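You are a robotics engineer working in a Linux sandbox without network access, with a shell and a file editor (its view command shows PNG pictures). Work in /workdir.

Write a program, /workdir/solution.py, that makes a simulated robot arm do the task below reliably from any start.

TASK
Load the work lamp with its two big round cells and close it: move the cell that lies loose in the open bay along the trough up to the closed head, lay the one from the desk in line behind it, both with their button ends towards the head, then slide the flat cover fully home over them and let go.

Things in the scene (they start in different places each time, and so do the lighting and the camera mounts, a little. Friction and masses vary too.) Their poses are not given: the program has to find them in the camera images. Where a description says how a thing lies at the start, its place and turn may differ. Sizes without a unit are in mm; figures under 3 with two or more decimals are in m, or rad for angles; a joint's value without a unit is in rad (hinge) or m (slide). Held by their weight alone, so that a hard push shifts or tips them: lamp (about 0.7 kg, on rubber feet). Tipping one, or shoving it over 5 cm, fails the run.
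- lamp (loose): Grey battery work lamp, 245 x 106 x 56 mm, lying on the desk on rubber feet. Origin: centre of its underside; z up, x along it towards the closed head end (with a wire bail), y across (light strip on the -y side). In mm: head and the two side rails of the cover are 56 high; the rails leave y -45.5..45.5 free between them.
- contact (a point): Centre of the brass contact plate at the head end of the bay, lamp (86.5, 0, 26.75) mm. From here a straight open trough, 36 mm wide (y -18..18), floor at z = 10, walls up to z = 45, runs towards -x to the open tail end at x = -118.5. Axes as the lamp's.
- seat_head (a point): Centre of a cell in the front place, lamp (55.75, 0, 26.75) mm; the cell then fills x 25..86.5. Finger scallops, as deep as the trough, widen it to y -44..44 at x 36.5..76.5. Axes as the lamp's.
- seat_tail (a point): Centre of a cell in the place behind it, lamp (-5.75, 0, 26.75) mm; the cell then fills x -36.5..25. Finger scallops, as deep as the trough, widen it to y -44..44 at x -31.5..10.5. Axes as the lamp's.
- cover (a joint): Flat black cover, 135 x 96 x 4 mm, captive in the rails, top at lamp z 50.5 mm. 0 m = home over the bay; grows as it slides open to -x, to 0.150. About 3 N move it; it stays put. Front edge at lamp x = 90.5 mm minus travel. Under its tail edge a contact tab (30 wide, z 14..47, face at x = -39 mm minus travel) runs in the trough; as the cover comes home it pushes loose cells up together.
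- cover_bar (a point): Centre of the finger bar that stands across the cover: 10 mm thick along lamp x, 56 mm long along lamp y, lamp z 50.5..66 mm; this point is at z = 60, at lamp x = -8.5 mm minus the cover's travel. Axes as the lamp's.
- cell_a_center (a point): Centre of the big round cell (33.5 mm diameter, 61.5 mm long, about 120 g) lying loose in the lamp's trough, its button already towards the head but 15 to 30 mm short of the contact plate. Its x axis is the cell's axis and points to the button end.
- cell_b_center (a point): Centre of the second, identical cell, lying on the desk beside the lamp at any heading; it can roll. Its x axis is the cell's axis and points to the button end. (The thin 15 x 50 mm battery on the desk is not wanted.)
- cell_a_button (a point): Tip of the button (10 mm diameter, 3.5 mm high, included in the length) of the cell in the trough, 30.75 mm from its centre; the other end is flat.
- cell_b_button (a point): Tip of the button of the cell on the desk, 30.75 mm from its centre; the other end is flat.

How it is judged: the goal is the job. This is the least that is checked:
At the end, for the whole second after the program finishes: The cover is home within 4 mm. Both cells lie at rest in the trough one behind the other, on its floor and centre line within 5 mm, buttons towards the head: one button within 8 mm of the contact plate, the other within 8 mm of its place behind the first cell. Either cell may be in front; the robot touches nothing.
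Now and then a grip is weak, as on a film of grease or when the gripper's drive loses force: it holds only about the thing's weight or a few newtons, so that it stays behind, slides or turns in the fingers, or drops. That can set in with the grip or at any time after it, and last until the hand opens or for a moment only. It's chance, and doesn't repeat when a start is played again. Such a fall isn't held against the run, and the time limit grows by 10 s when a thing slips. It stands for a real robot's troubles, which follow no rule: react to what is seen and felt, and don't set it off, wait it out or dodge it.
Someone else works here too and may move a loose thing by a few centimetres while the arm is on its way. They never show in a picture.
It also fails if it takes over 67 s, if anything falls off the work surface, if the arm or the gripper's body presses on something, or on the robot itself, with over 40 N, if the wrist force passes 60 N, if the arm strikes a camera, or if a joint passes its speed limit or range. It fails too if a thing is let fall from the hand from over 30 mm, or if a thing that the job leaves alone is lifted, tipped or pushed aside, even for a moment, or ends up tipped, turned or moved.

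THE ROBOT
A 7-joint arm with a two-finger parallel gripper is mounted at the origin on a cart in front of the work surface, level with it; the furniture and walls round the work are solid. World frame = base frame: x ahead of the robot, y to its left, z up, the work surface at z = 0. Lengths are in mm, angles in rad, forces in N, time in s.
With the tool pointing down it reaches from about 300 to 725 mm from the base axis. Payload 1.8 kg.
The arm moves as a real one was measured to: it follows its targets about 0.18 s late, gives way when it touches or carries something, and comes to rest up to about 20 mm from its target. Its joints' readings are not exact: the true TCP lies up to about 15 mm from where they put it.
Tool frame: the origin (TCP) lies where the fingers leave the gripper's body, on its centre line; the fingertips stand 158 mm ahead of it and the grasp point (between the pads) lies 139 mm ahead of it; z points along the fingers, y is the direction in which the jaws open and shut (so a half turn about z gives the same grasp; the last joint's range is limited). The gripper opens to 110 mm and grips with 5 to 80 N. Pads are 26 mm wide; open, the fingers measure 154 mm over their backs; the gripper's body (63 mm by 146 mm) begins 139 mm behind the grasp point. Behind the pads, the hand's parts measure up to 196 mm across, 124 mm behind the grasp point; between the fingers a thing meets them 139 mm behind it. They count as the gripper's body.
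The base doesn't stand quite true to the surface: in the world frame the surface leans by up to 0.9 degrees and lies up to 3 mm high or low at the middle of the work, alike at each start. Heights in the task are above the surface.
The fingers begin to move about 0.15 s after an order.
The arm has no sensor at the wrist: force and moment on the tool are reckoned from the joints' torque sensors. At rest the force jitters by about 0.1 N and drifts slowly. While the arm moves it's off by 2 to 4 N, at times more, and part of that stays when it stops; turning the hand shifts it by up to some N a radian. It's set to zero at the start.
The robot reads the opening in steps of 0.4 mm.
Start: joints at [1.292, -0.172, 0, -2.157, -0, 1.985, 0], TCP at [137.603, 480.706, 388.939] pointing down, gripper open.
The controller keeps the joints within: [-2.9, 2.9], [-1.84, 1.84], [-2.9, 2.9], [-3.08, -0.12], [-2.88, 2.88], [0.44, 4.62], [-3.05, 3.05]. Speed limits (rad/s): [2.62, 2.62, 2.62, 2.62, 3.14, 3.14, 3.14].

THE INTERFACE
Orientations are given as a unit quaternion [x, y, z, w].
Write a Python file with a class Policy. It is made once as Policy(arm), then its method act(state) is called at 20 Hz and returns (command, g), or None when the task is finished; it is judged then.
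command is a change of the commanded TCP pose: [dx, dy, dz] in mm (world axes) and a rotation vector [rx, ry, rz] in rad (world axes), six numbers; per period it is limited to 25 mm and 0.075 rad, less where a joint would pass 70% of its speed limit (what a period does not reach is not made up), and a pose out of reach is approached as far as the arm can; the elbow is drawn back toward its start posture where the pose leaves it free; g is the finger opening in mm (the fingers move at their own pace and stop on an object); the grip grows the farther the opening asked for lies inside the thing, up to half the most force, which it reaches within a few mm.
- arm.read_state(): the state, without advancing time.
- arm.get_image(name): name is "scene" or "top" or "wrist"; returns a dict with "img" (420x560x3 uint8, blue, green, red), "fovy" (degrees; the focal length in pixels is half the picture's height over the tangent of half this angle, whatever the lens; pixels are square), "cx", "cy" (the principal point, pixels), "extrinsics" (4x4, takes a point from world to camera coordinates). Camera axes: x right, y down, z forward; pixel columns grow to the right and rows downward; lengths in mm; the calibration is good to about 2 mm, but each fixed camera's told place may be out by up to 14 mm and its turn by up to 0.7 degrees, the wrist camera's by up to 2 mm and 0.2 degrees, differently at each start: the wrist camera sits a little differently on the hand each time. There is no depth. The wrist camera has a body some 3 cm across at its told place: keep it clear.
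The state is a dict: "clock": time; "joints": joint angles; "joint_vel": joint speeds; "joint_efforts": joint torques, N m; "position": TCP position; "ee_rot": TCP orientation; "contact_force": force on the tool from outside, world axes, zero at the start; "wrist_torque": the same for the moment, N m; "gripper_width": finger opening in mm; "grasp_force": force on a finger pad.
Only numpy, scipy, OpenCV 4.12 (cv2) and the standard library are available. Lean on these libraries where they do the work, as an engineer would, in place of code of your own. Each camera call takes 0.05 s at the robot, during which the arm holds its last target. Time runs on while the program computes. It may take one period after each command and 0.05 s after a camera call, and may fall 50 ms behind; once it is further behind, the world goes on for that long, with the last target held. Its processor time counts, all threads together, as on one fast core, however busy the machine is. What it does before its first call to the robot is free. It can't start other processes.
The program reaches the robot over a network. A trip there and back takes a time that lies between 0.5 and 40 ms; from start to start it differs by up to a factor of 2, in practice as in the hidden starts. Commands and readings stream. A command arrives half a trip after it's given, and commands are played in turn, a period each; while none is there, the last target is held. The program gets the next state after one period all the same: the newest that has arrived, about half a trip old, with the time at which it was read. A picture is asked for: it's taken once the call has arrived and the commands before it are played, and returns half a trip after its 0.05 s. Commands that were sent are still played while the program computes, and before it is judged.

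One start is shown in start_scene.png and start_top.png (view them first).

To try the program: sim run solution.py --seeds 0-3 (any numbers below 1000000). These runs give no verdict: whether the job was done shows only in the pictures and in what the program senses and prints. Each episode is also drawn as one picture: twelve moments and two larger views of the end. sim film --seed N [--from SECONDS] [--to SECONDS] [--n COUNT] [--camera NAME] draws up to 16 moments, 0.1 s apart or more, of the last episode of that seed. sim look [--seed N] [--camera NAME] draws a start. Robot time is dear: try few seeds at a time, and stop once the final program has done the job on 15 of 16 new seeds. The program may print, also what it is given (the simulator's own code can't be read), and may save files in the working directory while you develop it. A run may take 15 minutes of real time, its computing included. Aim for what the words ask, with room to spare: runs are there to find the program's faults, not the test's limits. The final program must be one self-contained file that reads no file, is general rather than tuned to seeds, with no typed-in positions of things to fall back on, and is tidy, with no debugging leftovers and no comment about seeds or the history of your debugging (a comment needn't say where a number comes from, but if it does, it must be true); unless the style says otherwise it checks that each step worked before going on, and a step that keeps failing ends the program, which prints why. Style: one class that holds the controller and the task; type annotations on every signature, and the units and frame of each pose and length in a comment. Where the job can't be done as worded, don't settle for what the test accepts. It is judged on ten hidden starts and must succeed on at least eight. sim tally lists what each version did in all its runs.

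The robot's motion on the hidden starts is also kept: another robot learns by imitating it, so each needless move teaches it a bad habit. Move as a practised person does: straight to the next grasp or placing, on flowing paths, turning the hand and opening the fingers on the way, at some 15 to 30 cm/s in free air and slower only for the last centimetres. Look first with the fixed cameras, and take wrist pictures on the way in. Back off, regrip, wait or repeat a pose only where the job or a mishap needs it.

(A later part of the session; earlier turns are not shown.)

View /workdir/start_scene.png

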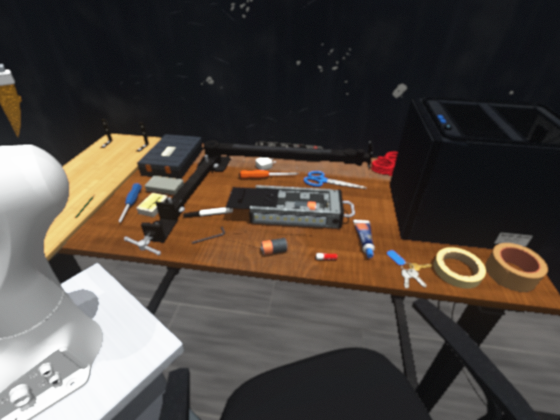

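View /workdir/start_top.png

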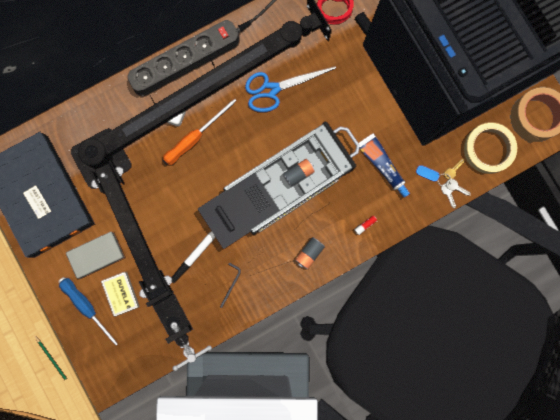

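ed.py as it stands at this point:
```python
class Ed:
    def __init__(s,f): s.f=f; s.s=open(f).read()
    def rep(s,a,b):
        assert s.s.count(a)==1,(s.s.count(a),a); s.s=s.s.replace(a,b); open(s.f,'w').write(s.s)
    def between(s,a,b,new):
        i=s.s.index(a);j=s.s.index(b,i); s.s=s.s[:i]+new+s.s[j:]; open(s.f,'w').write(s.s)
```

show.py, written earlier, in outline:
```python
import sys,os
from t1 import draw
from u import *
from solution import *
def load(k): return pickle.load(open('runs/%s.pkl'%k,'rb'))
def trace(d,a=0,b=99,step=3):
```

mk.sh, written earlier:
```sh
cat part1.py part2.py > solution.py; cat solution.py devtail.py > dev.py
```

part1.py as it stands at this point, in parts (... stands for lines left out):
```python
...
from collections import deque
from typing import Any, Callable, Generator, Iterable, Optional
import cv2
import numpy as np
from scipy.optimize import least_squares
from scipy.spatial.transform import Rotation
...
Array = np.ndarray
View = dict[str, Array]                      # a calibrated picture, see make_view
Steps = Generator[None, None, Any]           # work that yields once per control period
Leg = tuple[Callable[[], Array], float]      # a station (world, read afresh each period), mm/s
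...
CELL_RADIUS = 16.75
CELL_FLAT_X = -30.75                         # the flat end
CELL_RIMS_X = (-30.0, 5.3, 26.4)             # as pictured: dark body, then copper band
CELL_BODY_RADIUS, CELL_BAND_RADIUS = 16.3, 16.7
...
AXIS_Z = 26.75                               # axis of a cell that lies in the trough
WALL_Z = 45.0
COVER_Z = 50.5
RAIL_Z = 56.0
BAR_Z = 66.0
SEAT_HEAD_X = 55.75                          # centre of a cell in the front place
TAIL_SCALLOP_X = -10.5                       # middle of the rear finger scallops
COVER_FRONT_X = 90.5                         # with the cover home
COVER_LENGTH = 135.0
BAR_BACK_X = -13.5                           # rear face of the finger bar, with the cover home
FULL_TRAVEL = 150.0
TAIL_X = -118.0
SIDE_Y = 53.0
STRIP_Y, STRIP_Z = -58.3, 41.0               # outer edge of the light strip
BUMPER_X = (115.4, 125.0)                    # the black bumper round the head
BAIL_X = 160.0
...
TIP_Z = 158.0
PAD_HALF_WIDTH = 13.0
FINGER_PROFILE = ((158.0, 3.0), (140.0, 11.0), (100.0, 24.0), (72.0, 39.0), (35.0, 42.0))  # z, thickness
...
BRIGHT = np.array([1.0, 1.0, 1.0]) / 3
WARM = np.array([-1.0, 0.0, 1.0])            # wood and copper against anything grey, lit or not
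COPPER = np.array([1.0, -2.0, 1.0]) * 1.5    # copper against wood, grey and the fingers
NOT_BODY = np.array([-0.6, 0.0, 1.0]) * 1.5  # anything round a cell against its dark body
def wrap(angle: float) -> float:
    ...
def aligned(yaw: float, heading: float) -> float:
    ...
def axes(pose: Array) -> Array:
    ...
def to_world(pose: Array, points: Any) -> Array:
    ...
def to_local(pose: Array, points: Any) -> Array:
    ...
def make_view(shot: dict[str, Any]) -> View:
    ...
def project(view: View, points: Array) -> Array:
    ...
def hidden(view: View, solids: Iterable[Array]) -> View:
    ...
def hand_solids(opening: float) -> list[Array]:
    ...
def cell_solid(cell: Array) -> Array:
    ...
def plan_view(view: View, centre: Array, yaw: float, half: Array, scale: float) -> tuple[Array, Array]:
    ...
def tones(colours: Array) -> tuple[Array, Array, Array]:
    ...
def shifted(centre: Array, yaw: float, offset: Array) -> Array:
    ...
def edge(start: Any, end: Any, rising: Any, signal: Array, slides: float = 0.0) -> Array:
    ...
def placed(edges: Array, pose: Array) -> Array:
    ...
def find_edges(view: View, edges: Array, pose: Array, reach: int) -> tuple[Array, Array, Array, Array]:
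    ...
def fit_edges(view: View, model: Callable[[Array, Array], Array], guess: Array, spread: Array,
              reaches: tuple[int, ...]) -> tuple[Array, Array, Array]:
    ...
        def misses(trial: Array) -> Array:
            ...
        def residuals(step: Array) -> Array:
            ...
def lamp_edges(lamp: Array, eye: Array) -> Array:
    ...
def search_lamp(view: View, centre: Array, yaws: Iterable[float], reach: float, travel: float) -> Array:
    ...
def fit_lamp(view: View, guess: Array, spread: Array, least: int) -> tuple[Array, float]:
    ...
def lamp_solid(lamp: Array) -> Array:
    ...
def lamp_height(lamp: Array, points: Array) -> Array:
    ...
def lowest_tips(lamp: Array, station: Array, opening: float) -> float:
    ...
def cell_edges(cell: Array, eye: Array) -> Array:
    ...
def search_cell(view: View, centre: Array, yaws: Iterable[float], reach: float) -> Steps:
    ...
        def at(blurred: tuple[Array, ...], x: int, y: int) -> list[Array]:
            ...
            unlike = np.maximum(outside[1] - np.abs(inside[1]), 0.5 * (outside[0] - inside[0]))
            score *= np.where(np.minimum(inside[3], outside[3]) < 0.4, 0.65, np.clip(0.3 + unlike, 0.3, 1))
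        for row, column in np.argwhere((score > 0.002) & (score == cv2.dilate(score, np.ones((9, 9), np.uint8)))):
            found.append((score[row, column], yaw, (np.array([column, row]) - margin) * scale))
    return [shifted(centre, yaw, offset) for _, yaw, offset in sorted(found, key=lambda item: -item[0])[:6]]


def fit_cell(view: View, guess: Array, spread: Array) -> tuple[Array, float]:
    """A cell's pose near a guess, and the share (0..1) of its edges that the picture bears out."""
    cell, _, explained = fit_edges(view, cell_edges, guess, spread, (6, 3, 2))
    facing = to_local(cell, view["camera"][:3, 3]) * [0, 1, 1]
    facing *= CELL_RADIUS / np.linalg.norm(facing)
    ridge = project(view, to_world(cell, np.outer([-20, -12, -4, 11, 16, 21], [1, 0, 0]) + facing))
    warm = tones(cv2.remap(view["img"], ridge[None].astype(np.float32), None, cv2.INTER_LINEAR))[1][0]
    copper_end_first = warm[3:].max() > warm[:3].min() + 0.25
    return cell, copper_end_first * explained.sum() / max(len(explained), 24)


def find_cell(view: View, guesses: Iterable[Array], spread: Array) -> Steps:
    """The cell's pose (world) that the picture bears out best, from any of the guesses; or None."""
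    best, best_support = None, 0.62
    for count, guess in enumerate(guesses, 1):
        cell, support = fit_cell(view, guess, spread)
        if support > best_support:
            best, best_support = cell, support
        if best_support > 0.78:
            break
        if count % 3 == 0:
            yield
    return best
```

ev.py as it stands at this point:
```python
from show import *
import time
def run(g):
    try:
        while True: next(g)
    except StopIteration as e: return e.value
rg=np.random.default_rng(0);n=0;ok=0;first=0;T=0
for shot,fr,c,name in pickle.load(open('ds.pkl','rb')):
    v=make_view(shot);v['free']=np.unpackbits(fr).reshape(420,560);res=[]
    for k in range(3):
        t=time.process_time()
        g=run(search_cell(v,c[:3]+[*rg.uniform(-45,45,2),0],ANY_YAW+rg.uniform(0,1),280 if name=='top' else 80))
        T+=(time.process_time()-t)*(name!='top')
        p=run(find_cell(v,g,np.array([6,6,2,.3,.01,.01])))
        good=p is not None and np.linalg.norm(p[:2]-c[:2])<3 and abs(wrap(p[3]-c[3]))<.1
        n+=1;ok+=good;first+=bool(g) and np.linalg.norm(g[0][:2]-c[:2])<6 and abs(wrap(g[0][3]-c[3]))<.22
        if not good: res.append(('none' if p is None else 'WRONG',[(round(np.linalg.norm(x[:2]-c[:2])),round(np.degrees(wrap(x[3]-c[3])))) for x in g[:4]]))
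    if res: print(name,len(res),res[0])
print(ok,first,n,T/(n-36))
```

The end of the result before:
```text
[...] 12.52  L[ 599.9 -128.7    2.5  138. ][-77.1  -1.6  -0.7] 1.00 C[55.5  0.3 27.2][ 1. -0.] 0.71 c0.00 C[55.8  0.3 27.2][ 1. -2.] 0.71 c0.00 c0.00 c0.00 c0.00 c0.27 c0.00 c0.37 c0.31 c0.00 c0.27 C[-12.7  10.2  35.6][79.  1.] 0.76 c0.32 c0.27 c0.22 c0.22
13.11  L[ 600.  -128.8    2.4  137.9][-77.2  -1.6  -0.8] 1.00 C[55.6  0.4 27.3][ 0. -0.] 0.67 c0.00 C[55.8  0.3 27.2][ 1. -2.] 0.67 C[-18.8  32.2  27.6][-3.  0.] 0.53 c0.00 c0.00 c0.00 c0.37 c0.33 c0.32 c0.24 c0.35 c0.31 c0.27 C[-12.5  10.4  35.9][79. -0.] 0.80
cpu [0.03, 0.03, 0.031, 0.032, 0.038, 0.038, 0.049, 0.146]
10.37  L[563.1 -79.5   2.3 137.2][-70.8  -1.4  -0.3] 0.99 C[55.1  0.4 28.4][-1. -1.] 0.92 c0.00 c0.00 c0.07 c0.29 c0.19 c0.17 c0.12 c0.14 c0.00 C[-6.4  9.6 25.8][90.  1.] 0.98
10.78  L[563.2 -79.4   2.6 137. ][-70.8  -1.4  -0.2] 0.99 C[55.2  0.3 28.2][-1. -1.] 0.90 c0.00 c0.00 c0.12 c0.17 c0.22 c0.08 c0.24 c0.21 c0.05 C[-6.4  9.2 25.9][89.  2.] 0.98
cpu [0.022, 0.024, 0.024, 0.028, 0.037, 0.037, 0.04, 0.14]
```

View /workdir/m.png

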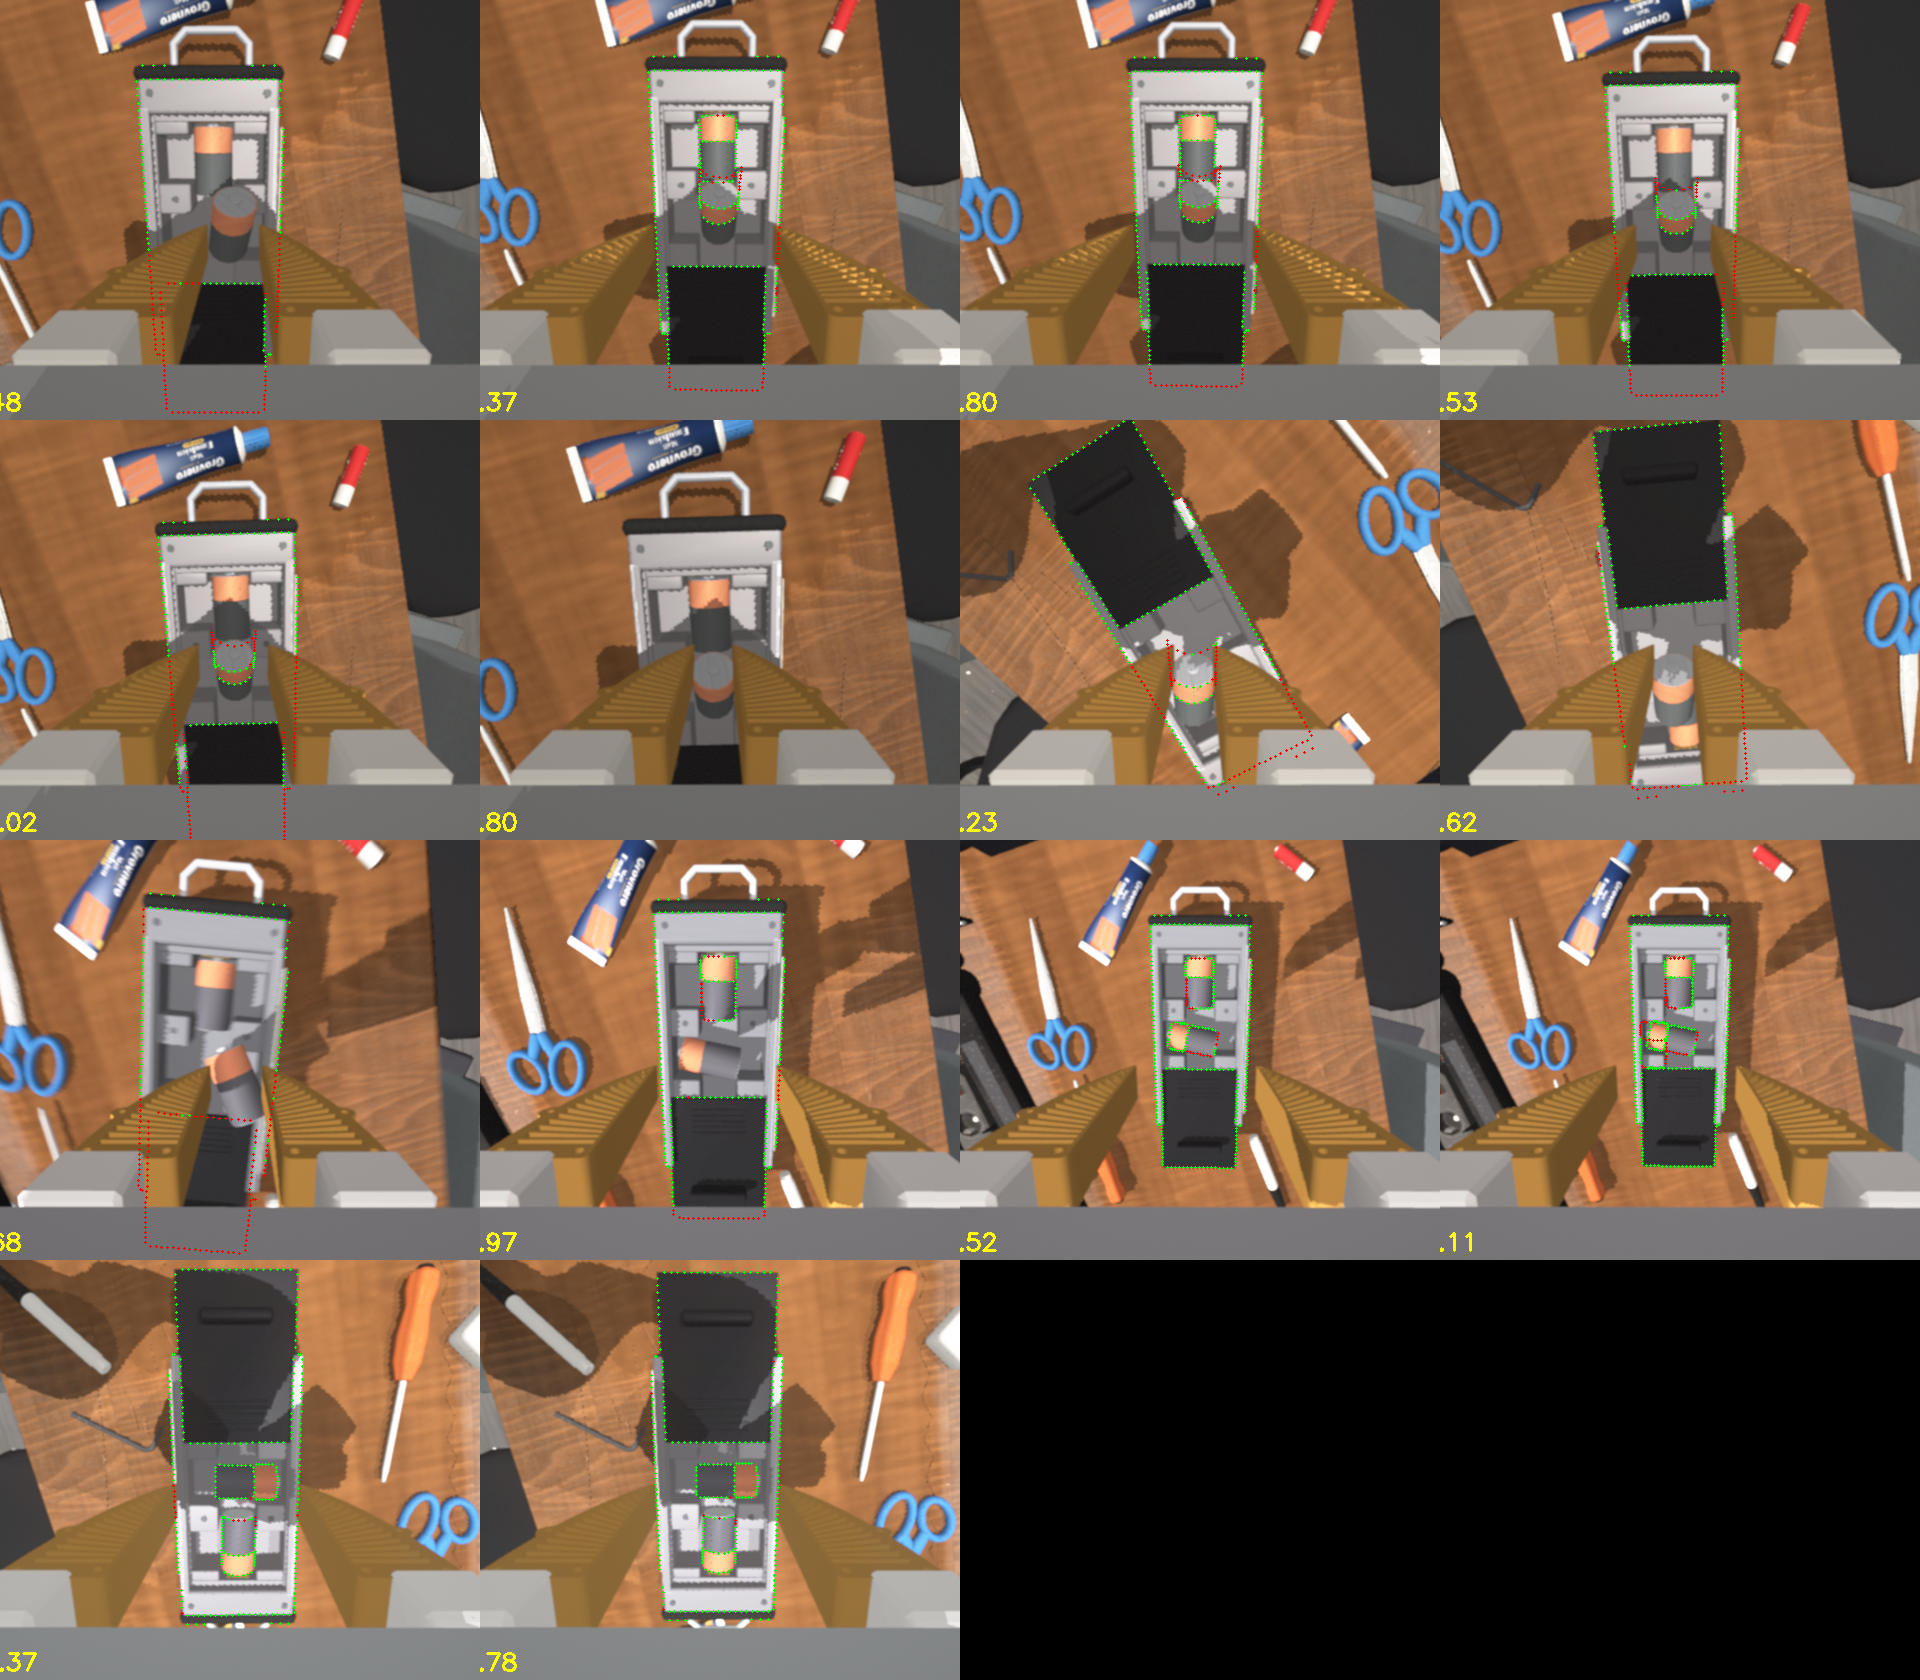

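```bash
cd /workdir; python3 - <<'E'
from ed import Ed
e=Ed('part1.py')
e.rep("def fit_cell(",'''def stray_guesses(view: View, lamp: Array) -> list[Array]:
    """Poses (world), at every heading and slant, of a cell whose band is the largest copper patch on the lamp."""
    half, scale = np.array([110, 32]), 1.5                         # pixels, mm per pixel
    centre = to_world(lamp, [-45.0, 0, WALL_Z])
    colours, free = plan_view(view, centre, lamp[3], half, scale)
    _, warm, copper = tones(cv2.blur(colours, (3, 3)))
    patches = cv2.morphologyEx(((warm > 0.4) & (copper > -0.08) & (free > 0)).astype(np.uint8), cv2.MORPH_OPEN,
                               np.ones((3, 3), np.uint8))
    count, _, stats, middles = cv2.connectedComponentsWithStats(patches)
    if count < 2:
        return []
    patch = shifted(centre, lamp[3], (middles[1 + stats[1:, cv2.CC_STAT_AREA].argmax()] - half) * scale)[:3]
    guesses = []
    for slant in (0.0, -0.6, 0.6, -1.15):
        for yaw in lamp[3] + np.arange(0, 2 * np.pi, np.pi / 8):
            cell = np.r_[patch, yaw, slant, 0.0]
            facing = to_local(cell, view["camera"][:3, 3]) * [0, 1, 1]
            cell[:3] = to_world(cell, [-np.mean(CELL_RIMS_X[1:]), 0, 0] - 0.8 * CELL_RADIUS * facing / np.linalg.norm(facing))
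            guesses.append(cell)
    return guesses


def fit_cell(''')
e.between("def find_cell(","    best, best_support",'''def find_cell(view: View, guesses: Iterable[Array], spread: Array, enough: float = 0.78) -> Steps:
    """The cell's pose (world) that the picture bears out best, from any of the guesses; or None.

    The search ends at the first pose with enough support.
    """
''')
e.rep("best_support > 0.78","best_support > enough")
e.rep("count % 3 == 0","count % 4 == 0")
E
sh mk.sh; cat > t5.py <<'E'
from show import *
from ev import run
o=[]
for k,ts in (('425226',(10.37,11.53,12.02)),('413602',(10.97,12.52)),('447498',(10.37,))):
    d=load(k)
    for p in d['pics']:
        if min(abs(p['clock']-t) for t in ts)>.02: continue
        v=make_view(p['shot']);f=p['fits'][0];v['free']=np.unpackbits(f[5]).reshape(420,560);L=f[3]
        band=np.r_[to_world(L,[55.75,0,26.75]),L[3:6]]
        g=stray_guesses(hidden(v,[cell_solid(band)]),L)
        r=sorted([fit_cell(v,x,np.array([8,8,15,.3,.25,.01])) for x in g],key=lambda x:-x[1])
        print(k,[(to_local(L,c[:3]).round(),np.degrees([wrap(c[3]-L[3]),c[4]]).round(),round(float(q),2)) for c,q in r[:4]])
        o.append(draw(v,[(cell_edges,r[0][0])],3)[250:900,520:1120])
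cv2.imwrite('m.png',np.vstack([np.hstack(o[:3]),np.hstack(o[3:])]))
E
sed -i 's/^rg=np.random/if __name__=="__main__":\n rg=np.random/' ev.py; python3 - <<'E'
L=open('/workdir/ev.py').read().split('\n');i=[n for n,l in enumerate(L) if l.startswith(' rg=')][0]
open('/workdir/ev.py','w').write('\n'.join(L[:i+1]+[' '+l for l in L[i+1:]]))
E
python3 t5.py
```

View /workdir/m.png

```text
425226 [(array([-1., -2., 43.]), array([ -1., -40.]), 0.94), (array([-1., -2., 44.]), array([ -1., -40.]), 0.94), (array([-1., -2., 44.]), array([ -1., -40.]), 0.92), (array([23., -2., 62.]), array([-176.,   39.]), 0.65)]
425226 [(array([-1., -2., 45.]), array([ -1., -41.]), 0.96), (array([-1., -2., 45.]), array([ -1., -41.]), 0.96), (array([-1., -2., 45.]), array([ -1., -41.]), 0.96), (array([-0., -1., 32.]), array([-11., -71.]), 0.8)]
425226 [(array([-1., -2., 44.]), array([ -1., -40.]), 0.94), (array([-1., -2., 43.]), array([ -1., -40.]), 0.92), (array([-1., -2., 44.]), array([ -1., -40.]), 0.92), (array([23., -3., 61.]), array([179.,  35.]), 0.63)]
413602 [(array([-13.,  10.,  33.]), array([79.,  2.]), 0.78), (array([-13.,   9.,  34.]), array([80.,  7.]), 0.78), (array([-14.,  12.,  26.]), array([78., -5.]), 0.76), (array([-14.,  12.,  27.]), array([78., -6.]), 0.71)]
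413602 [(array([-196.,   -6.,   22.]), array([179., -32.]), 0.29), (array([-196.,   -1.,   22.]), array([180., -34.]), 0.29), (array([-196.,    6.,   22.]), array([-180.,  -34.]), 0.29), (array([-202.,   -7.,   32.]), array([151., -67.]), 0.22)]
447498 [(array([-6., 10., 25.]), array([90.,  1.]), 0.98), (array([-6., 10., 25.]), array([91., -2.]), 0.98), (array([-7.,  9., 26.]), array([89.,  4.]), 0.98), (array([-6., 10., 25.]), array([90.,  1.]), 0.96)]
```

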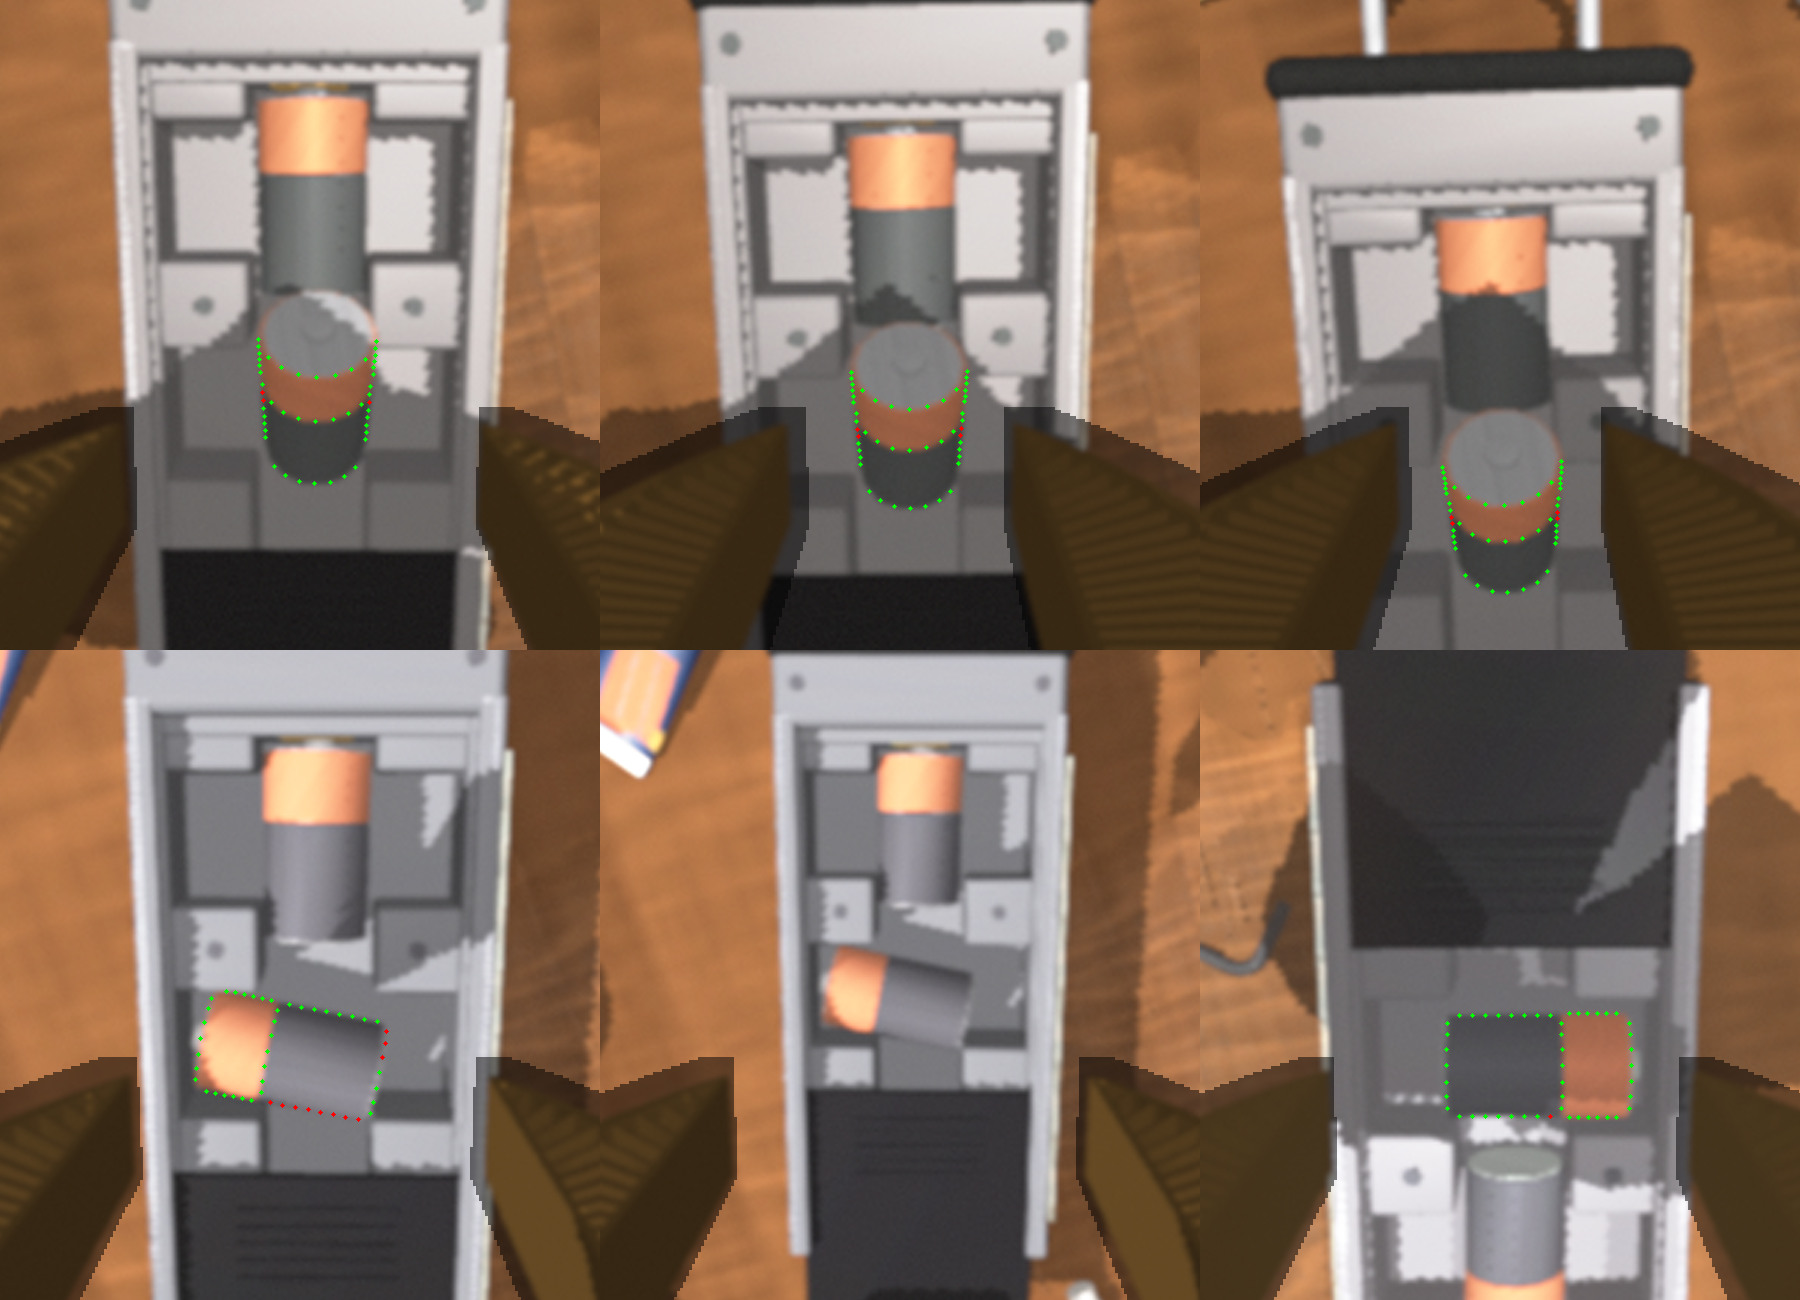

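```bash
cd /workdir && cat part1.py
```

```bash
cd /workdir && cat part2.py; cat devtail.py faulttail.py ed.py; ls; sim tally
```

```bash
cd /workdir && head -n 330 part3.py
```

```bash
cd /workdir && tail -n +331 part3.py
```

```text
"""Load the work lamp with its two cells and slide its cover home.

Lengths are in mm, angles in rad, forces in N and times in s throughout.

Frames
  world  the robot's base frame, as the joint readings give it
  tool   origin at the TCP, z along the fingers, y along the jaws' travel
  lamp   origin at the centre of its underside, x towards the head, z up
  cell   origin at its centre, x towards the button

A *pose* of a thing is [x, y, z, yaw, pitch, roll] in the world frame; the lamp's pose has the
cover's travel as a seventh number. A *station* of the hand is [x, y, z, yaw] in the world frame:
the point midway between the fingertips and the heading of tool x, the fingers pointing down.
"""
from collections import deque
from typing import Any, Callable, Generator, Iterable, Optional

import cv2
import numpy as np
from scipy.optimize import least_squares
from scipy.spatial.transform import Rotation

cv2.setNumThreads(1)

Array = np.ndarray
View = dict[str, Array]                      # a calibrated picture, see make_view
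Steps = Generator[None, None, Any]           # work that yields once per control period
Leg = tuple[Callable[[], Array], float]      # a station (world, read afresh each period), mm/s

# The cells (mm, cell frame).
CELL_RADIUS = 16.75
CELL_FLAT_X = -30.75                         # the flat end
CELL_RIMS_X = (-30.0, 5.3, 26.4)             # as pictured: dark body, then copper band
CELL_BODY_RADIUS, CELL_BAND_RADIUS = 16.3, 16.7

# The lamp (mm, lamp frame).
AXIS_Z = 26.75                               # axis of a cell that lies in the trough
WALL_Z = 45.0
COVER_Z = 50.5
RAIL_Z = 56.0
BAR_Z = 66.0
SEAT_HEAD_X = 55.75                          # centre of a cell in the front place
TAIL_SCALLOP_X = -10.5                       # middle of the rear finger scallops
COVER_FRONT_X = 90.5                         # with the cover home
COVER_LENGTH = 135.0
BAR_BACK_X = -13.5                           # rear face of the finger bar, with the cover home
FULL_TRAVEL = 150.0
TAIL_X = -118.0
SIDE_Y = 53.0
STRIP_Y, STRIP_Z = -58.3, 41.0               # outer edge of the light strip
BUMPER_X = (115.4, 125.0)                    # the black bumper round the head
BAIL_X = 160.0

# The hand (mm, tool frame).
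TIP_Z = 158.0
PAD_HALF_WIDTH = 13.0
FINGER_PROFILE = ((158.0, 3.0), (140.0, 11.0), (100.0, 24.0), (72.0, 39.0), (35.0, 42.0))  # z, thickness

# Weights of blue, green and red in the signals in which edges are sought.
BRIGHT = np.array([1.0, 1.0, 1.0]) / 3
WARM = np.array([-1.0, 0.0, 1.0])            # wood and copper against anything grey, lit or not
COPPER = np.array([1.0, -2.0, 1.0]) * 1.5    # copper against wood, grey and the fingers
NOT_BODY = np.array([-0.6, 0.0, 1.0]) * 1.5  # anything round a cell against its dark body


# ---------------------------------------------------------------- geometry

def wrap(angle: float) -> float:
    """The same angle within -pi..pi."""
    return (angle + np.pi) % (2 * np.pi) - np.pi


def aligned(yaw: float, heading: float) -> float:
    """The yaw nearest to yaw that lies along heading, one way or the other."""
    return yaw + wrap(2 * (heading - yaw)) / 2


def axes(pose: Array) -> Array:
    """The axes of a pose as columns, in the world frame."""
    return Rotation.from_euler("ZYX", pose[3:6]).as_matrix()


def to_world(pose: Array, points: Any) -> Array:
    """Points (mm) from the frame of a pose to the world frame."""
    return np.asarray(points, float) @ axes(pose).T + pose[:3]


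def to_local(pose: Array, points: Any) -> Array:
    """Points (mm) from the world frame to the frame of a pose."""
    return (np.asarray(points, float) - pose[:3]) @ axes(pose)


# ---------------------------------------------------------------- pictures

def make_view(shot: dict[str, Any]) -> View:
    """A picture with its projection (world mm to pixels), its eye (world mm) and a free-sight mask."""
    height, width = shot["img"].shape[:2]
    focal = height / 2 / np.tan(np.radians(shot["fovy"]) / 2)
    lens = np.array([[focal, 0, shot["cx"]], [0, focal, shot["cy"]], [0, 0, 1]])
    extrinsics = np.asarray(shot["extrinsics"], float)
    free = np.zeros((height, width), np.uint8)
    free[3:-3, 3:-3] = 1
    return {"img": shot["img"].astype(np.float32), "matrix": lens @ extrinsics[:3],
            "camera": np.linalg.inv(extrinsics), "free": free}


def project(view: View, points: Array) -> Array:
    """Pixels at which world points (mm) show."""
    image = points @ view["matrix"][:, :3].T + view["matrix"][:, 3]
    return image[..., :2] / image[..., 2:]


def hidden(view: View, solids: Iterable[Array]) -> View:
    """The view with the pixels behind convex solids (corner points, world mm) masked out."""
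    free = view["free"].copy()
    for corners in solids:
        outline = cv2.convexHull(np.round(project(view, corners)).astype(np.int32))
        cv2.fillConvexPoly(free, outline, 0)
    return {**view, "free": free}


def hand_solids(opening: float) -> list[Array]:
    """Convex solids (tool frame, mm) round the fingers, their carriages and the gripper's body."""
    reach = PAD_HALF_WIDTH + 2.5
    solids = [np.array([(x, y, z) for x in (-32, 23) for y in (-75, 75) for z in (-10, 0)], float)]
    for side in (-1, 1):
        inner = opening / 2 - 2.0
        solids.append(np.array([(x, side * y, z) for x in (-reach, reach) for z, thick in FINGER_PROFILE
                                for y in (inner, inner + 4.0 + thick)]))
        solids.append(np.array([(x, side * y, z) for x in (-17, 17) for z in (0, 42)
                                for y in (inner, inner + 52.0)]))
    return solids


def cell_solid(cell: Array) -> Array:
    """Points (world mm) whose hull holds a cell with a little to spare."""
    turn = np.linspace(0, 2 * np.pi, 12, endpoint=False)
    rim = (CELL_RADIUS + 2.5) * np.c_[np.cos(turn), np.sin(turn)]
    return to_world(cell, [(x, y, z) for x in (CELL_FLAT_X - 2, -CELL_FLAT_X) for y, z in rim])


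def plan_view(view: View, centre: Array, yaw: float, half: Array, scale: float) -> tuple[Array, Array]:
    """The level plane through centre (world mm) seen from above, columns along yaw.

    half is the half size in pixels (columns, rows) and scale is in mm per pixel.
    Returns the colours and the free-sight mask.
    """
    along, across = scale * np.array([[np.cos(yaw), np.sin(yaw), 0], [-np.sin(yaw), np.cos(yaw), 0]])
    corner = centre - half[0] * along - half[1] * across
    warp = view["matrix"] @ np.c_[np.r_[along, 0], np.r_[across, 0], np.r_[corner, 1]]
    size = (2 * int(half[0]) + 1, 2 * int(half[1]) + 1)
    colours = cv2.warpPerspective(view["img"], warp, size, flags=cv2.INTER_LINEAR | cv2.WARP_INVERSE_MAP)
    free = cv2.warpPerspective(view["free"], warp, size, flags=cv2.INTER_NEAREST | cv2.WARP_INVERSE_MAP)
    return colours, free.astype(np.float32)


def tones(colours: Array) -> tuple[Array, Array, Array]:
    """Log brightness, and warmth and copperiness as log ratios that shadows hardly change."""
    blue, green, red = cv2.split(cv2.log(colours + 8.0))
    return green, red - blue, red + blue - 2 * green


def shifted(centre: Array, yaw: float, offset: Array) -> Array:
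    """A level pose at an offset (mm, along and across yaw) from centre (world mm)."""
    pose = np.r_[centre, yaw, 0.0, 0.0]
    pose[:3] = to_world(pose, [*offset, 0.0])
    return pose


# ---------------------------------------------------------------- fitting a model's edges

def edge(start: Any, end: Any, rising: Any, signal: Array, slides: float = 0.0) -> Array:
    """Samples of a straight edge (mm, the thing's frame) across which signal grows towards rising.

    A row holds a point, the edge's direction, rising, the signal's weights, 1 if the point
    slides with the cover, and 1 if the signal may just as well fall.
    """
    start, end = np.array(start, float), np.array(end, float)
    length = np.linalg.norm(end - start)
    points = np.linspace(start, end, max(2, round(length / 5.0)))
    return np.c_[points, np.tile(np.r_[(end - start) / length, rising, signal, slides, 0], (len(points), 1))]


def placed(edges: Array, pose: Array) -> Array:
    """The edges' points in the world frame (mm)."""
    points = edges[:, :3].copy()
    points[:, 0] -= edges[:, 12] * pose[6:].sum()
    return to_world(pose, points)


def find_edges(view: View, edges: Array, pose: Array, reach: int) -> tuple[Array, Array, Array, Array]:
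    """Seek each edge sample in the picture, up to reach pixels to either side.

    Returns the pixels found, the normals searched along, and which samples are in sight and found.
    """
    points, turn = placed(edges, pose), axes(pose)
    pixels = project(view, points)
    tangent = project(view, points + edges[:, 3:6] @ turn.T) - pixels
    tangent /= np.linalg.norm(tangent, axis=1, keepdims=True) + 1e-9
    normal = tangent[:, ::-1] * [1, -1]
    rising = project(view, points + edges[:, 6:9] @ turn.T) - pixels
    normal *= np.where((normal * rising).sum(1, keepdims=True) < 0, -1, 1)

    steps = np.arange(-reach - 2, reach + 3)
    line = (pixels[:, None] + steps[:, None] * normal[:, None]).astype(np.float32)
    colours = np.mean([cv2.remap(view["img"], line + (k * tangent[:, None]).astype(np.float32), None,
                                 cv2.INTER_LINEAR) for k in (-1.5, 0, 1.5)], axis=0)
    free = cv2.remap(view["free"], line, None, cv2.INTER_NEAREST) > 0
    signal = np.einsum("nsc,nc->ns", colours, edges[:, 9:12])
    slope = signal[:, 2:] - signal[:, :-2]
    slope = np.where(edges[:, 13:] > 0, np.abs(slope), slope)
    before, here, after = slope[:, :-2], slope[:, 1:-1], slope[:, 2:]
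    contrast = here / (colours.mean(2)[:, 2:-2] + 20.0)
    peak = (here >= before) & (here > after) & (contrast > 0.07) & free[:, 1:-3] & free[:, 3:-1]
    merit = peak * np.minimum(contrast, 0.35) * np.exp(-0.7 * (steps[2:-2] / reach) ** 2)
    best = np.arange(len(edges)), merit.argmax(1)
    curvature = np.minimum(before[best] - 2 * here[best] + after[best], -1e-6)
    offset = best[1] - reach + np.clip(0.5 * (before[best] - after[best]) / curvature, -0.5, 0.5)
    in_sight = free[:, reach + 1] & free[:, reach + 3]
    return pixels + offset[:, None] * normal, normal, in_sight, in_sight & peak[best]


def fit_edges(view: View, model: Callable[[Array, Array], Array], guess: Array, spread: Array,
              reaches: tuple[int, ...]) -> tuple[Array, Array, Array]:
    """Fit a pose so that the model's edges lie on the picture's.

    model gives the edges for a pose and an eye (world mm); spread is how far each number of the
    guess may be out. Returns the pose, the edge samples in sight, and which of those it explains.
    """
    pose = guess
    for reach in reaches:
        edges = model(pose, view["camera"][:3, 3])
        pixels, normal, in_sight, found = find_edges(view, edges, pose, reach)

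        def misses(trial: Array) -> Array:
            return ((project(view, placed(edges, trial)) - pixels) * normal).sum(1)

        def residuals(step: Array) -> Array:
            miss = misses(guess + step * spread)[found]
            soft = 0.15 * reach + 0.2                              # pixels; larger misses count less
            return np.r_[np.sign(miss) * soft * np.sqrt(np.log1p((miss / soft) ** 2)) / 0.8, step]

        pose = guess + spread * least_squares(residuals, (pose - guess) / spread, method="lm",
                                              xtol=1e-3, ftol=1e-3, max_nfev=60).x
    return pose, edges[in_sight], (found & (np.abs(misses(pose)) < 1.0))[in_sight]


# ---------------------------------------------------------------- the lamp

def lamp_edges(lamp: Array, eye: Array) -> Array:
    """The lamp's edges (lamp frame) that show well from an eye (world mm)."""
    eye_x, eye_y, _ = to_local(lamp, eye)
    travel = lamp[6]
    back = COVER_FRONT_X - COVER_LENGTH
    front_z = COVER_Z - 4.0 * (eye_x > COVER_FRONT_X - travel)     # a face in sight is black too
    back_z = COVER_Z - 4.0 * (eye_x < back - travel)
    over_desk = back - travel < TAIL_X - 12.0
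    parts = [edge((BUMPER_X[0], -48, RAIL_Z), (BUMPER_X[0], 48, RAIL_Z), (-1, 0, 0), BRIGHT),
             edge((back, -42, back_z), (back, 42, back_z), (-1, 0, 0), WARM if over_desk else BRIGHT, 1)]
    if travel > 12.0:                                              # nearer home it is lost in the head's shade
        parts.append(edge((COVER_FRONT_X, -40, front_z), (COVER_FRONT_X, 40, front_z), (1, 0, 0), BRIGHT, 1))
    for side in (-1, 1):
        out, beside = (0, side, 0), side * eye_y > SIDE_Y
        first, last = max(back - travel, TAIL_X) + 4.0, COVER_FRONT_X - travel - 4.0
        parts.append(edge((first, side * 45.3, RAIL_Z), (last, side * 45.3, RAIL_Z), out, BRIGHT))
        if over_desk:
            y, z = side * 47.7, COVER_Z - 4.0 * beside
            parts.append(edge((back - travel + 4, y, z), (TAIL_X - 6, y, z), out, WARM))
            parts.append(edge((TAIL_X, side * 49.5, RAIL_Z), (TAIL_X, side * 51, RAIL_Z), (-1, 0, 0), WARM))
        if eye_x < BUMPER_X[1]:
            parts.append(edge((BUMPER_X[1], side * 32, RAIL_Z), (BUMPER_X[1], side * 48, RAIL_Z), (1, 0, 0), WARM))
        if not beside:
            y = side * SIDE_Y
            first = -114.0 if side > 0 else 90.0                   # the light strip takes the rest of -y
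            parts.append(edge((first, y, RAIL_Z - 1), (114, y, RAIL_Z - 1), out, WARM))
            if side < 0:
                parts.append(edge((-104, STRIP_Y, STRIP_Z), (80, STRIP_Y, STRIP_Z), out, WARM))
    return np.vstack(parts)


def search_lamp(view: View, centre: Array, yaws: Iterable[float], reach: float, travel: float) -> Array:
    """The lamp's rough pose within reach (mm) of centre (world mm): a grey slab with a black cover."""
    scale = 4.0                                                    # mm per pixel
    x, y = np.meshgrid(np.arange(-54, 55) * scale, np.arange(-18, 19) * scale)
    cover = (np.abs(x + travel - COVER_FRONT_X + COVER_LENGTH / 2) < COVER_LENGTH / 2) & (np.abs(y) < 46)
    slab = cover | ((x > TAIL_X) & (x < BUMPER_X[1]) & (np.abs(y) < 54))
    bay = slab & ~cover & (x < BUMPER_X[0])
    inner, outer = (f(slab.astype(np.uint8), np.ones((9, 9), np.uint8)) for f in (cv2.erode, cv2.dilate))
    outline = (2.0 * slab - outer - 0.8 * inner).astype(np.float32)
    shading = (0.25 * (bay * 1.0 - cover)).astype(np.float32)
    margin = round(reach / scale)
    best_score, best = -np.inf, None
    for yaw in yaws:
        colours, free = plan_view(view, centre + [0, 0, COVER_Z], yaw, np.array([54, 18]) + margin, scale)
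        bright, warm, _ = tones(colours)
        grey = np.clip((0.35 - np.abs(warm)) / 0.15, -1, 1) * free
        light = np.clip((bright - np.log(85.0)) / 0.4, -1, 1).astype(np.float32) * free
        scores = cv2.matchTemplate(grey, outline, cv2.TM_CCORR) + cv2.matchTemplate(light, shading, cv2.TM_CCORR)
        _, score, _, where = cv2.minMaxLoc(scores)
        if score > best_score:
            best_score, best = score, shifted(centre, yaw, (np.array(where) - margin) * scale)
    return np.r_[best, travel]


def fit_lamp(view: View, guess: Array, spread: Array, least: int) -> tuple[Array, float]:
    """The lamp's pose near a guess, and its support (0..1) by the edges both along and across it.

    Full support takes at least so many edge samples of either kind.
    """
    lamp, edges, explained = fit_edges(view, lamp_edges, guess, spread, (7, 4, 2))
    along = np.abs(edges[:, 3]) > 0.5
    return lamp, min(explained[kind].sum() / max(kind.sum(), least) for kind in (along, ~along))


def lamp_solid(lamp: Array) -> Array:
    """The corners (world mm) of the lamp's body."""
    return to_world(lamp, [(x, y, z) for x in (TAIL_X, BUMPER_X[1]) for y in (-SIDE_Y, SIDE_Y) for z in (0, RAIL_Z)])


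def lamp_height(lamp: Array, points: Array) -> Array:
    """How high (mm above the desk) the lamp, its front cell seated, stands at world points (mm)."""
    x, y, _ = to_local(lamp, points).T
    side, on_cover = np.abs(y), x + lamp[6]
    body = (x > TAIL_X) & (x < BUMPER_X[1]) & (y > STRIP_Y) & (y < SIDE_Y)
    scallop = (side < 44) & ((np.abs(x - TAIL_SCALLOP_X) < 21) | (np.abs(x - 56.5) < 20))
    return np.select(
        [(np.abs(on_cover - BAR_BACK_X - 5) < 5) & (side < 28),
         body & (side < SIDE_Y) & ((side > 45.5) | (x > COVER_FRONT_X)),
         (on_cover < COVER_FRONT_X) & (on_cover > COVER_FRONT_X - COVER_LENGTH) & (side < 48),
         body & np.where(side < 18, x < SEAT_HEAD_X + CELL_FLAT_X, scallop),
         body | ((x > BUMPER_X[1]) & (x < BAIL_X) & (side < 36))],
        [BAR_Z, RAIL_Z, COVER_Z, AXIS_Z - CELL_RADIUS, WALL_Z], 0.0)


def lowest_tips(lamp: Array, station: Array, opening: float) -> float:
    """How low (mm above the desk) fingers so far open (mm) can go at a station without meeting the lamp."""
    heights, thicknesses = np.array(FINGER_PROFILE[:4]).T
    x, y = (grid.ravel() for grid in np.meshgrid(np.linspace(-1, 1, 5) * (PAD_HALF_WIDTH + 1.0), np.arange(0, 28, 2.0)))
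    back_z = np.interp(y, thicknesses + 1.0, TIP_Z - heights)      # the backs slope up from the tips
    footprints = (to_world(np.r_[station, 0, 0], np.c_[x, side * (opening / 2 + y), 0 * x]) for side in (-1, 1))
    return max((lamp_height(lamp, points) - back_z).max() for points in footprints)


# ---------------------------------------------------------------- the cells

def cell_edges(cell: Array, eye: Array) -> Array:
    """A cell's outline and the rims of its copper band (cell frame), seen from an eye (world mm)."""
    eye_x, eye_y, eye_z = to_local(cell, eye)
    facing = np.arctan2(eye_z, eye_y)
    graze = np.arccos(min(1.0, CELL_RADIUS / np.hypot(eye_y, eye_z)))
    rows = []
    body_x, band_x, shoulder_x = CELL_RIMS_X
    for angle in (facing - graze, facing + graze):
        out = np.array([0, np.cos(angle), np.sin(angle)])
        for x in np.linspace(body_x + 3, band_x - 3, 8):
            rows.append([x, *CELL_BODY_RADIUS * out[1:], 1, 0, 0, *out, *NOT_BODY, 0, 1])
        for x in np.linspace(band_x + 3, shoulder_x - 3, 6):
            rows.append([x, *CELL_BAND_RADIUS * out[1:], 1, 0, 0, *-out, *COPPER, 0, 0])
    for angle in facing + np.linspace(-0.9, 0.9, 7):
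        y, z = np.cos(angle), np.sin(angle)
        rim = [CELL_RADIUS * y, CELL_RADIUS * z, 0, -z, y]
        rows.append([band_x, *rim, 1, 0, 0, *WARM, 0, 0])
        rows.append([shoulder_x, *rim, -1, 0, 0, *(WARM if eye_x > shoulder_x + 25 else COPPER), 0, 0])
        rows.append([body_x, *rim, -1, 0, 0, *(BRIGHT if eye_x < body_x - 25 else NOT_BODY), 0, 1])
    return np.array(rows)


def search_cell(view: View, centre: Array, yaws: Iterable[float], reach: float) -> Steps:
    """Rough poses of cells within reach (mm) of centre (world mm), the likeliest first.

    A cell shows as a copper patch and a grey one in line, each unlike what lies round it.
    """
    scale, border = 3.0, 15                                        # mm per pixel, pixels
    margin = round(reach / scale)
    found = []
    for count, yaw in enumerate(yaws, 1):
        if count % 12 == 0:
            yield
        colours, free = plan_view(view, centre + [0, 0, 6.0], yaw, np.full(2, margin + border), scale)
        layers = cv2.merge([*(tone * free for tone in tones(colours)), free])
        patches, sides, ends = (cv2.split(cv2.blur(layers, size)) for size in ((5, 9), (7, 1), (1, 9)))
        for *sums, share in (patches, sides, ends):
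            for total in sums:
                total /= share + 1e-3

        def at(blurred: tuple[Array, ...], x: int, y: int) -> list[Array]:
            """Mean brightness, warmth, copperiness and share in sight, x and y pixels from each place tried."""
            return [layer[border + y:, border + x:][:2 * margin + 1, :2 * margin + 1] for layer in blurred]

        band, neck, body = at(patches, 5, 0), at(patches, -1, 0), at(patches, -7, 0)
        tint = np.maximum(np.abs(body[1]) * (body[3] > 0.3), np.abs(neck[1]))
        score = np.clip(band[1] - tint, 0, 0.6) * np.clip(1.2 - tint / 0.35, 0, 1) * np.sqrt(band[3] * neck[3])
        score *= np.clip((0.4 - np.abs(band[2] - 0.15)) / 0.15, 0, 1)
        for inside, outside in ((at(sides, 5, -4), at(sides, 5, -7)), (at(sides, 5, 4), at(sides, 5, 7)),
                                (at(ends, 7, 0), at(ends, 11, 0))):
            bright, warm, copper = (a - b for a, b in zip(inside[:3], outside))
            unlike = np.maximum(1.5 * warm, 5.0 * copper + np.clip(bright, 0, 0.4))
            score *= np.where(np.minimum(inside[3], outside[3]) < 0.4, 0.65, np.clip(0.3 + 0.7 * unlike, 0.2, 1))
        for inside, outside in ((at(sides, -4, -4), at(sides, -4, -7)), (at(sides, -4, 4), at(sides, -4, 7)),
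                                (at(ends, -8, 0), at(ends, -12, 0))):
            unlike = np.maximum(outside[1] - np.abs(inside[1]), 0.5 * (outside[0] - inside[0]))
            score *= np.where(np.minimum(inside[3], outside[3]) < 0.4, 0.65, np.clip(0.3 + unlike, 0.3, 1))
        for row, column in np.argwhere((score > 0.002) & (score == cv2.dilate(score, np.ones((9, 9), np.uint8)))):
            found.append((score[row, column], yaw, (np.array([column, row]) - margin) * scale))
    return [shifted(centre, yaw, offset) for _, yaw, offset in sorted(found, key=lambda item: -item[0])[:6]]


def stray_guesses(view: View, lamp: Array) -> list[Array]:
    """Poses (world), at every heading and slant, of a cell whose band is the largest copper patch on the lamp."""
    half, scale = np.array([110, 32]), 1.5                         # pixels, mm per pixel
    centre = to_world(lamp, [-45.0, 0, WALL_Z])
    colours, free = plan_view(view, centre, lamp[3], half, scale)
    _, warm, copper = tones(cv2.blur(colours, (3, 3)))
    patches = cv2.morphologyEx(((warm > 0.4) & (copper > -0.08) & (free > 0)).astype(np.uint8), cv2.MORPH_OPEN,
                               np.ones((3, 3), np.uint8))
    count, _, stats, middles = cv2.connectedComponentsWithStats(patches)
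    if count < 2:
        return []
    patch = shifted(centre, lamp[3], (middles[1 + stats[1:, cv2.CC_STAT_AREA].argmax()] - half) * scale)[:3]
    guesses = []
    for slant in (0.0, -0.6, 0.6, -1.15):
        for yaw in lamp[3] + np.arange(0, 2 * np.pi, np.pi / 8):
            cell = np.r_[patch, yaw, slant, 0.0]
            facing = to_local(cell, view["camera"][:3, 3]) * [0, 1, 1]
            cell[:3] = to_world(cell, [-np.mean(CELL_RIMS_X[1:]), 0, 0] - 0.8 * CELL_RADIUS * facing / np.linalg.norm(facing))
            guesses.append(cell)
    return guesses


def fit_cell(view: View, guess: Array, spread: Array) -> tuple[Array, float]:
    """A cell's pose near a guess, and the share (0..1) of its edges that the picture bears out."""
    cell, _, explained = fit_edges(view, cell_edges, guess, spread, (6, 3, 2))
    facing = to_local(cell, view["camera"][:3, 3]) * [0, 1, 1]
    facing *= CELL_RADIUS / np.linalg.norm(facing)
    ridge = project(view, to_world(cell, np.outer([-20, -12, -4, 11, 16, 21], [1, 0, 0]) + facing))
    warm = tones(cv2.remap(view["img"], ridge[None].astype(np.float32), None, cv2.INTER_LINEAR))[1][0]
    copper_end_first = warm[3:].max() > warm[:3].min() + 0.25
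    return cell, copper_end_first * explained.sum() / max(len(explained), 24)


def find_cell(view: View, guesses: Iterable[Array], spread: Array, enough: float = 0.78) -> Steps:
    """The cell's pose (world) that the picture bears out best, from any of the guesses; or None.

    The search ends at the first pose with enough support.
    """
    best, best_support = None, 0.62
    for count, guess in enumerate(guesses, 1):
        cell, support = fit_cell(view, guess, spread)
        if support > best_support:
            best, best_support = cell, support
        if best_support > enough:
            break
        if count % 4 == 0:
            yield
    return best
```

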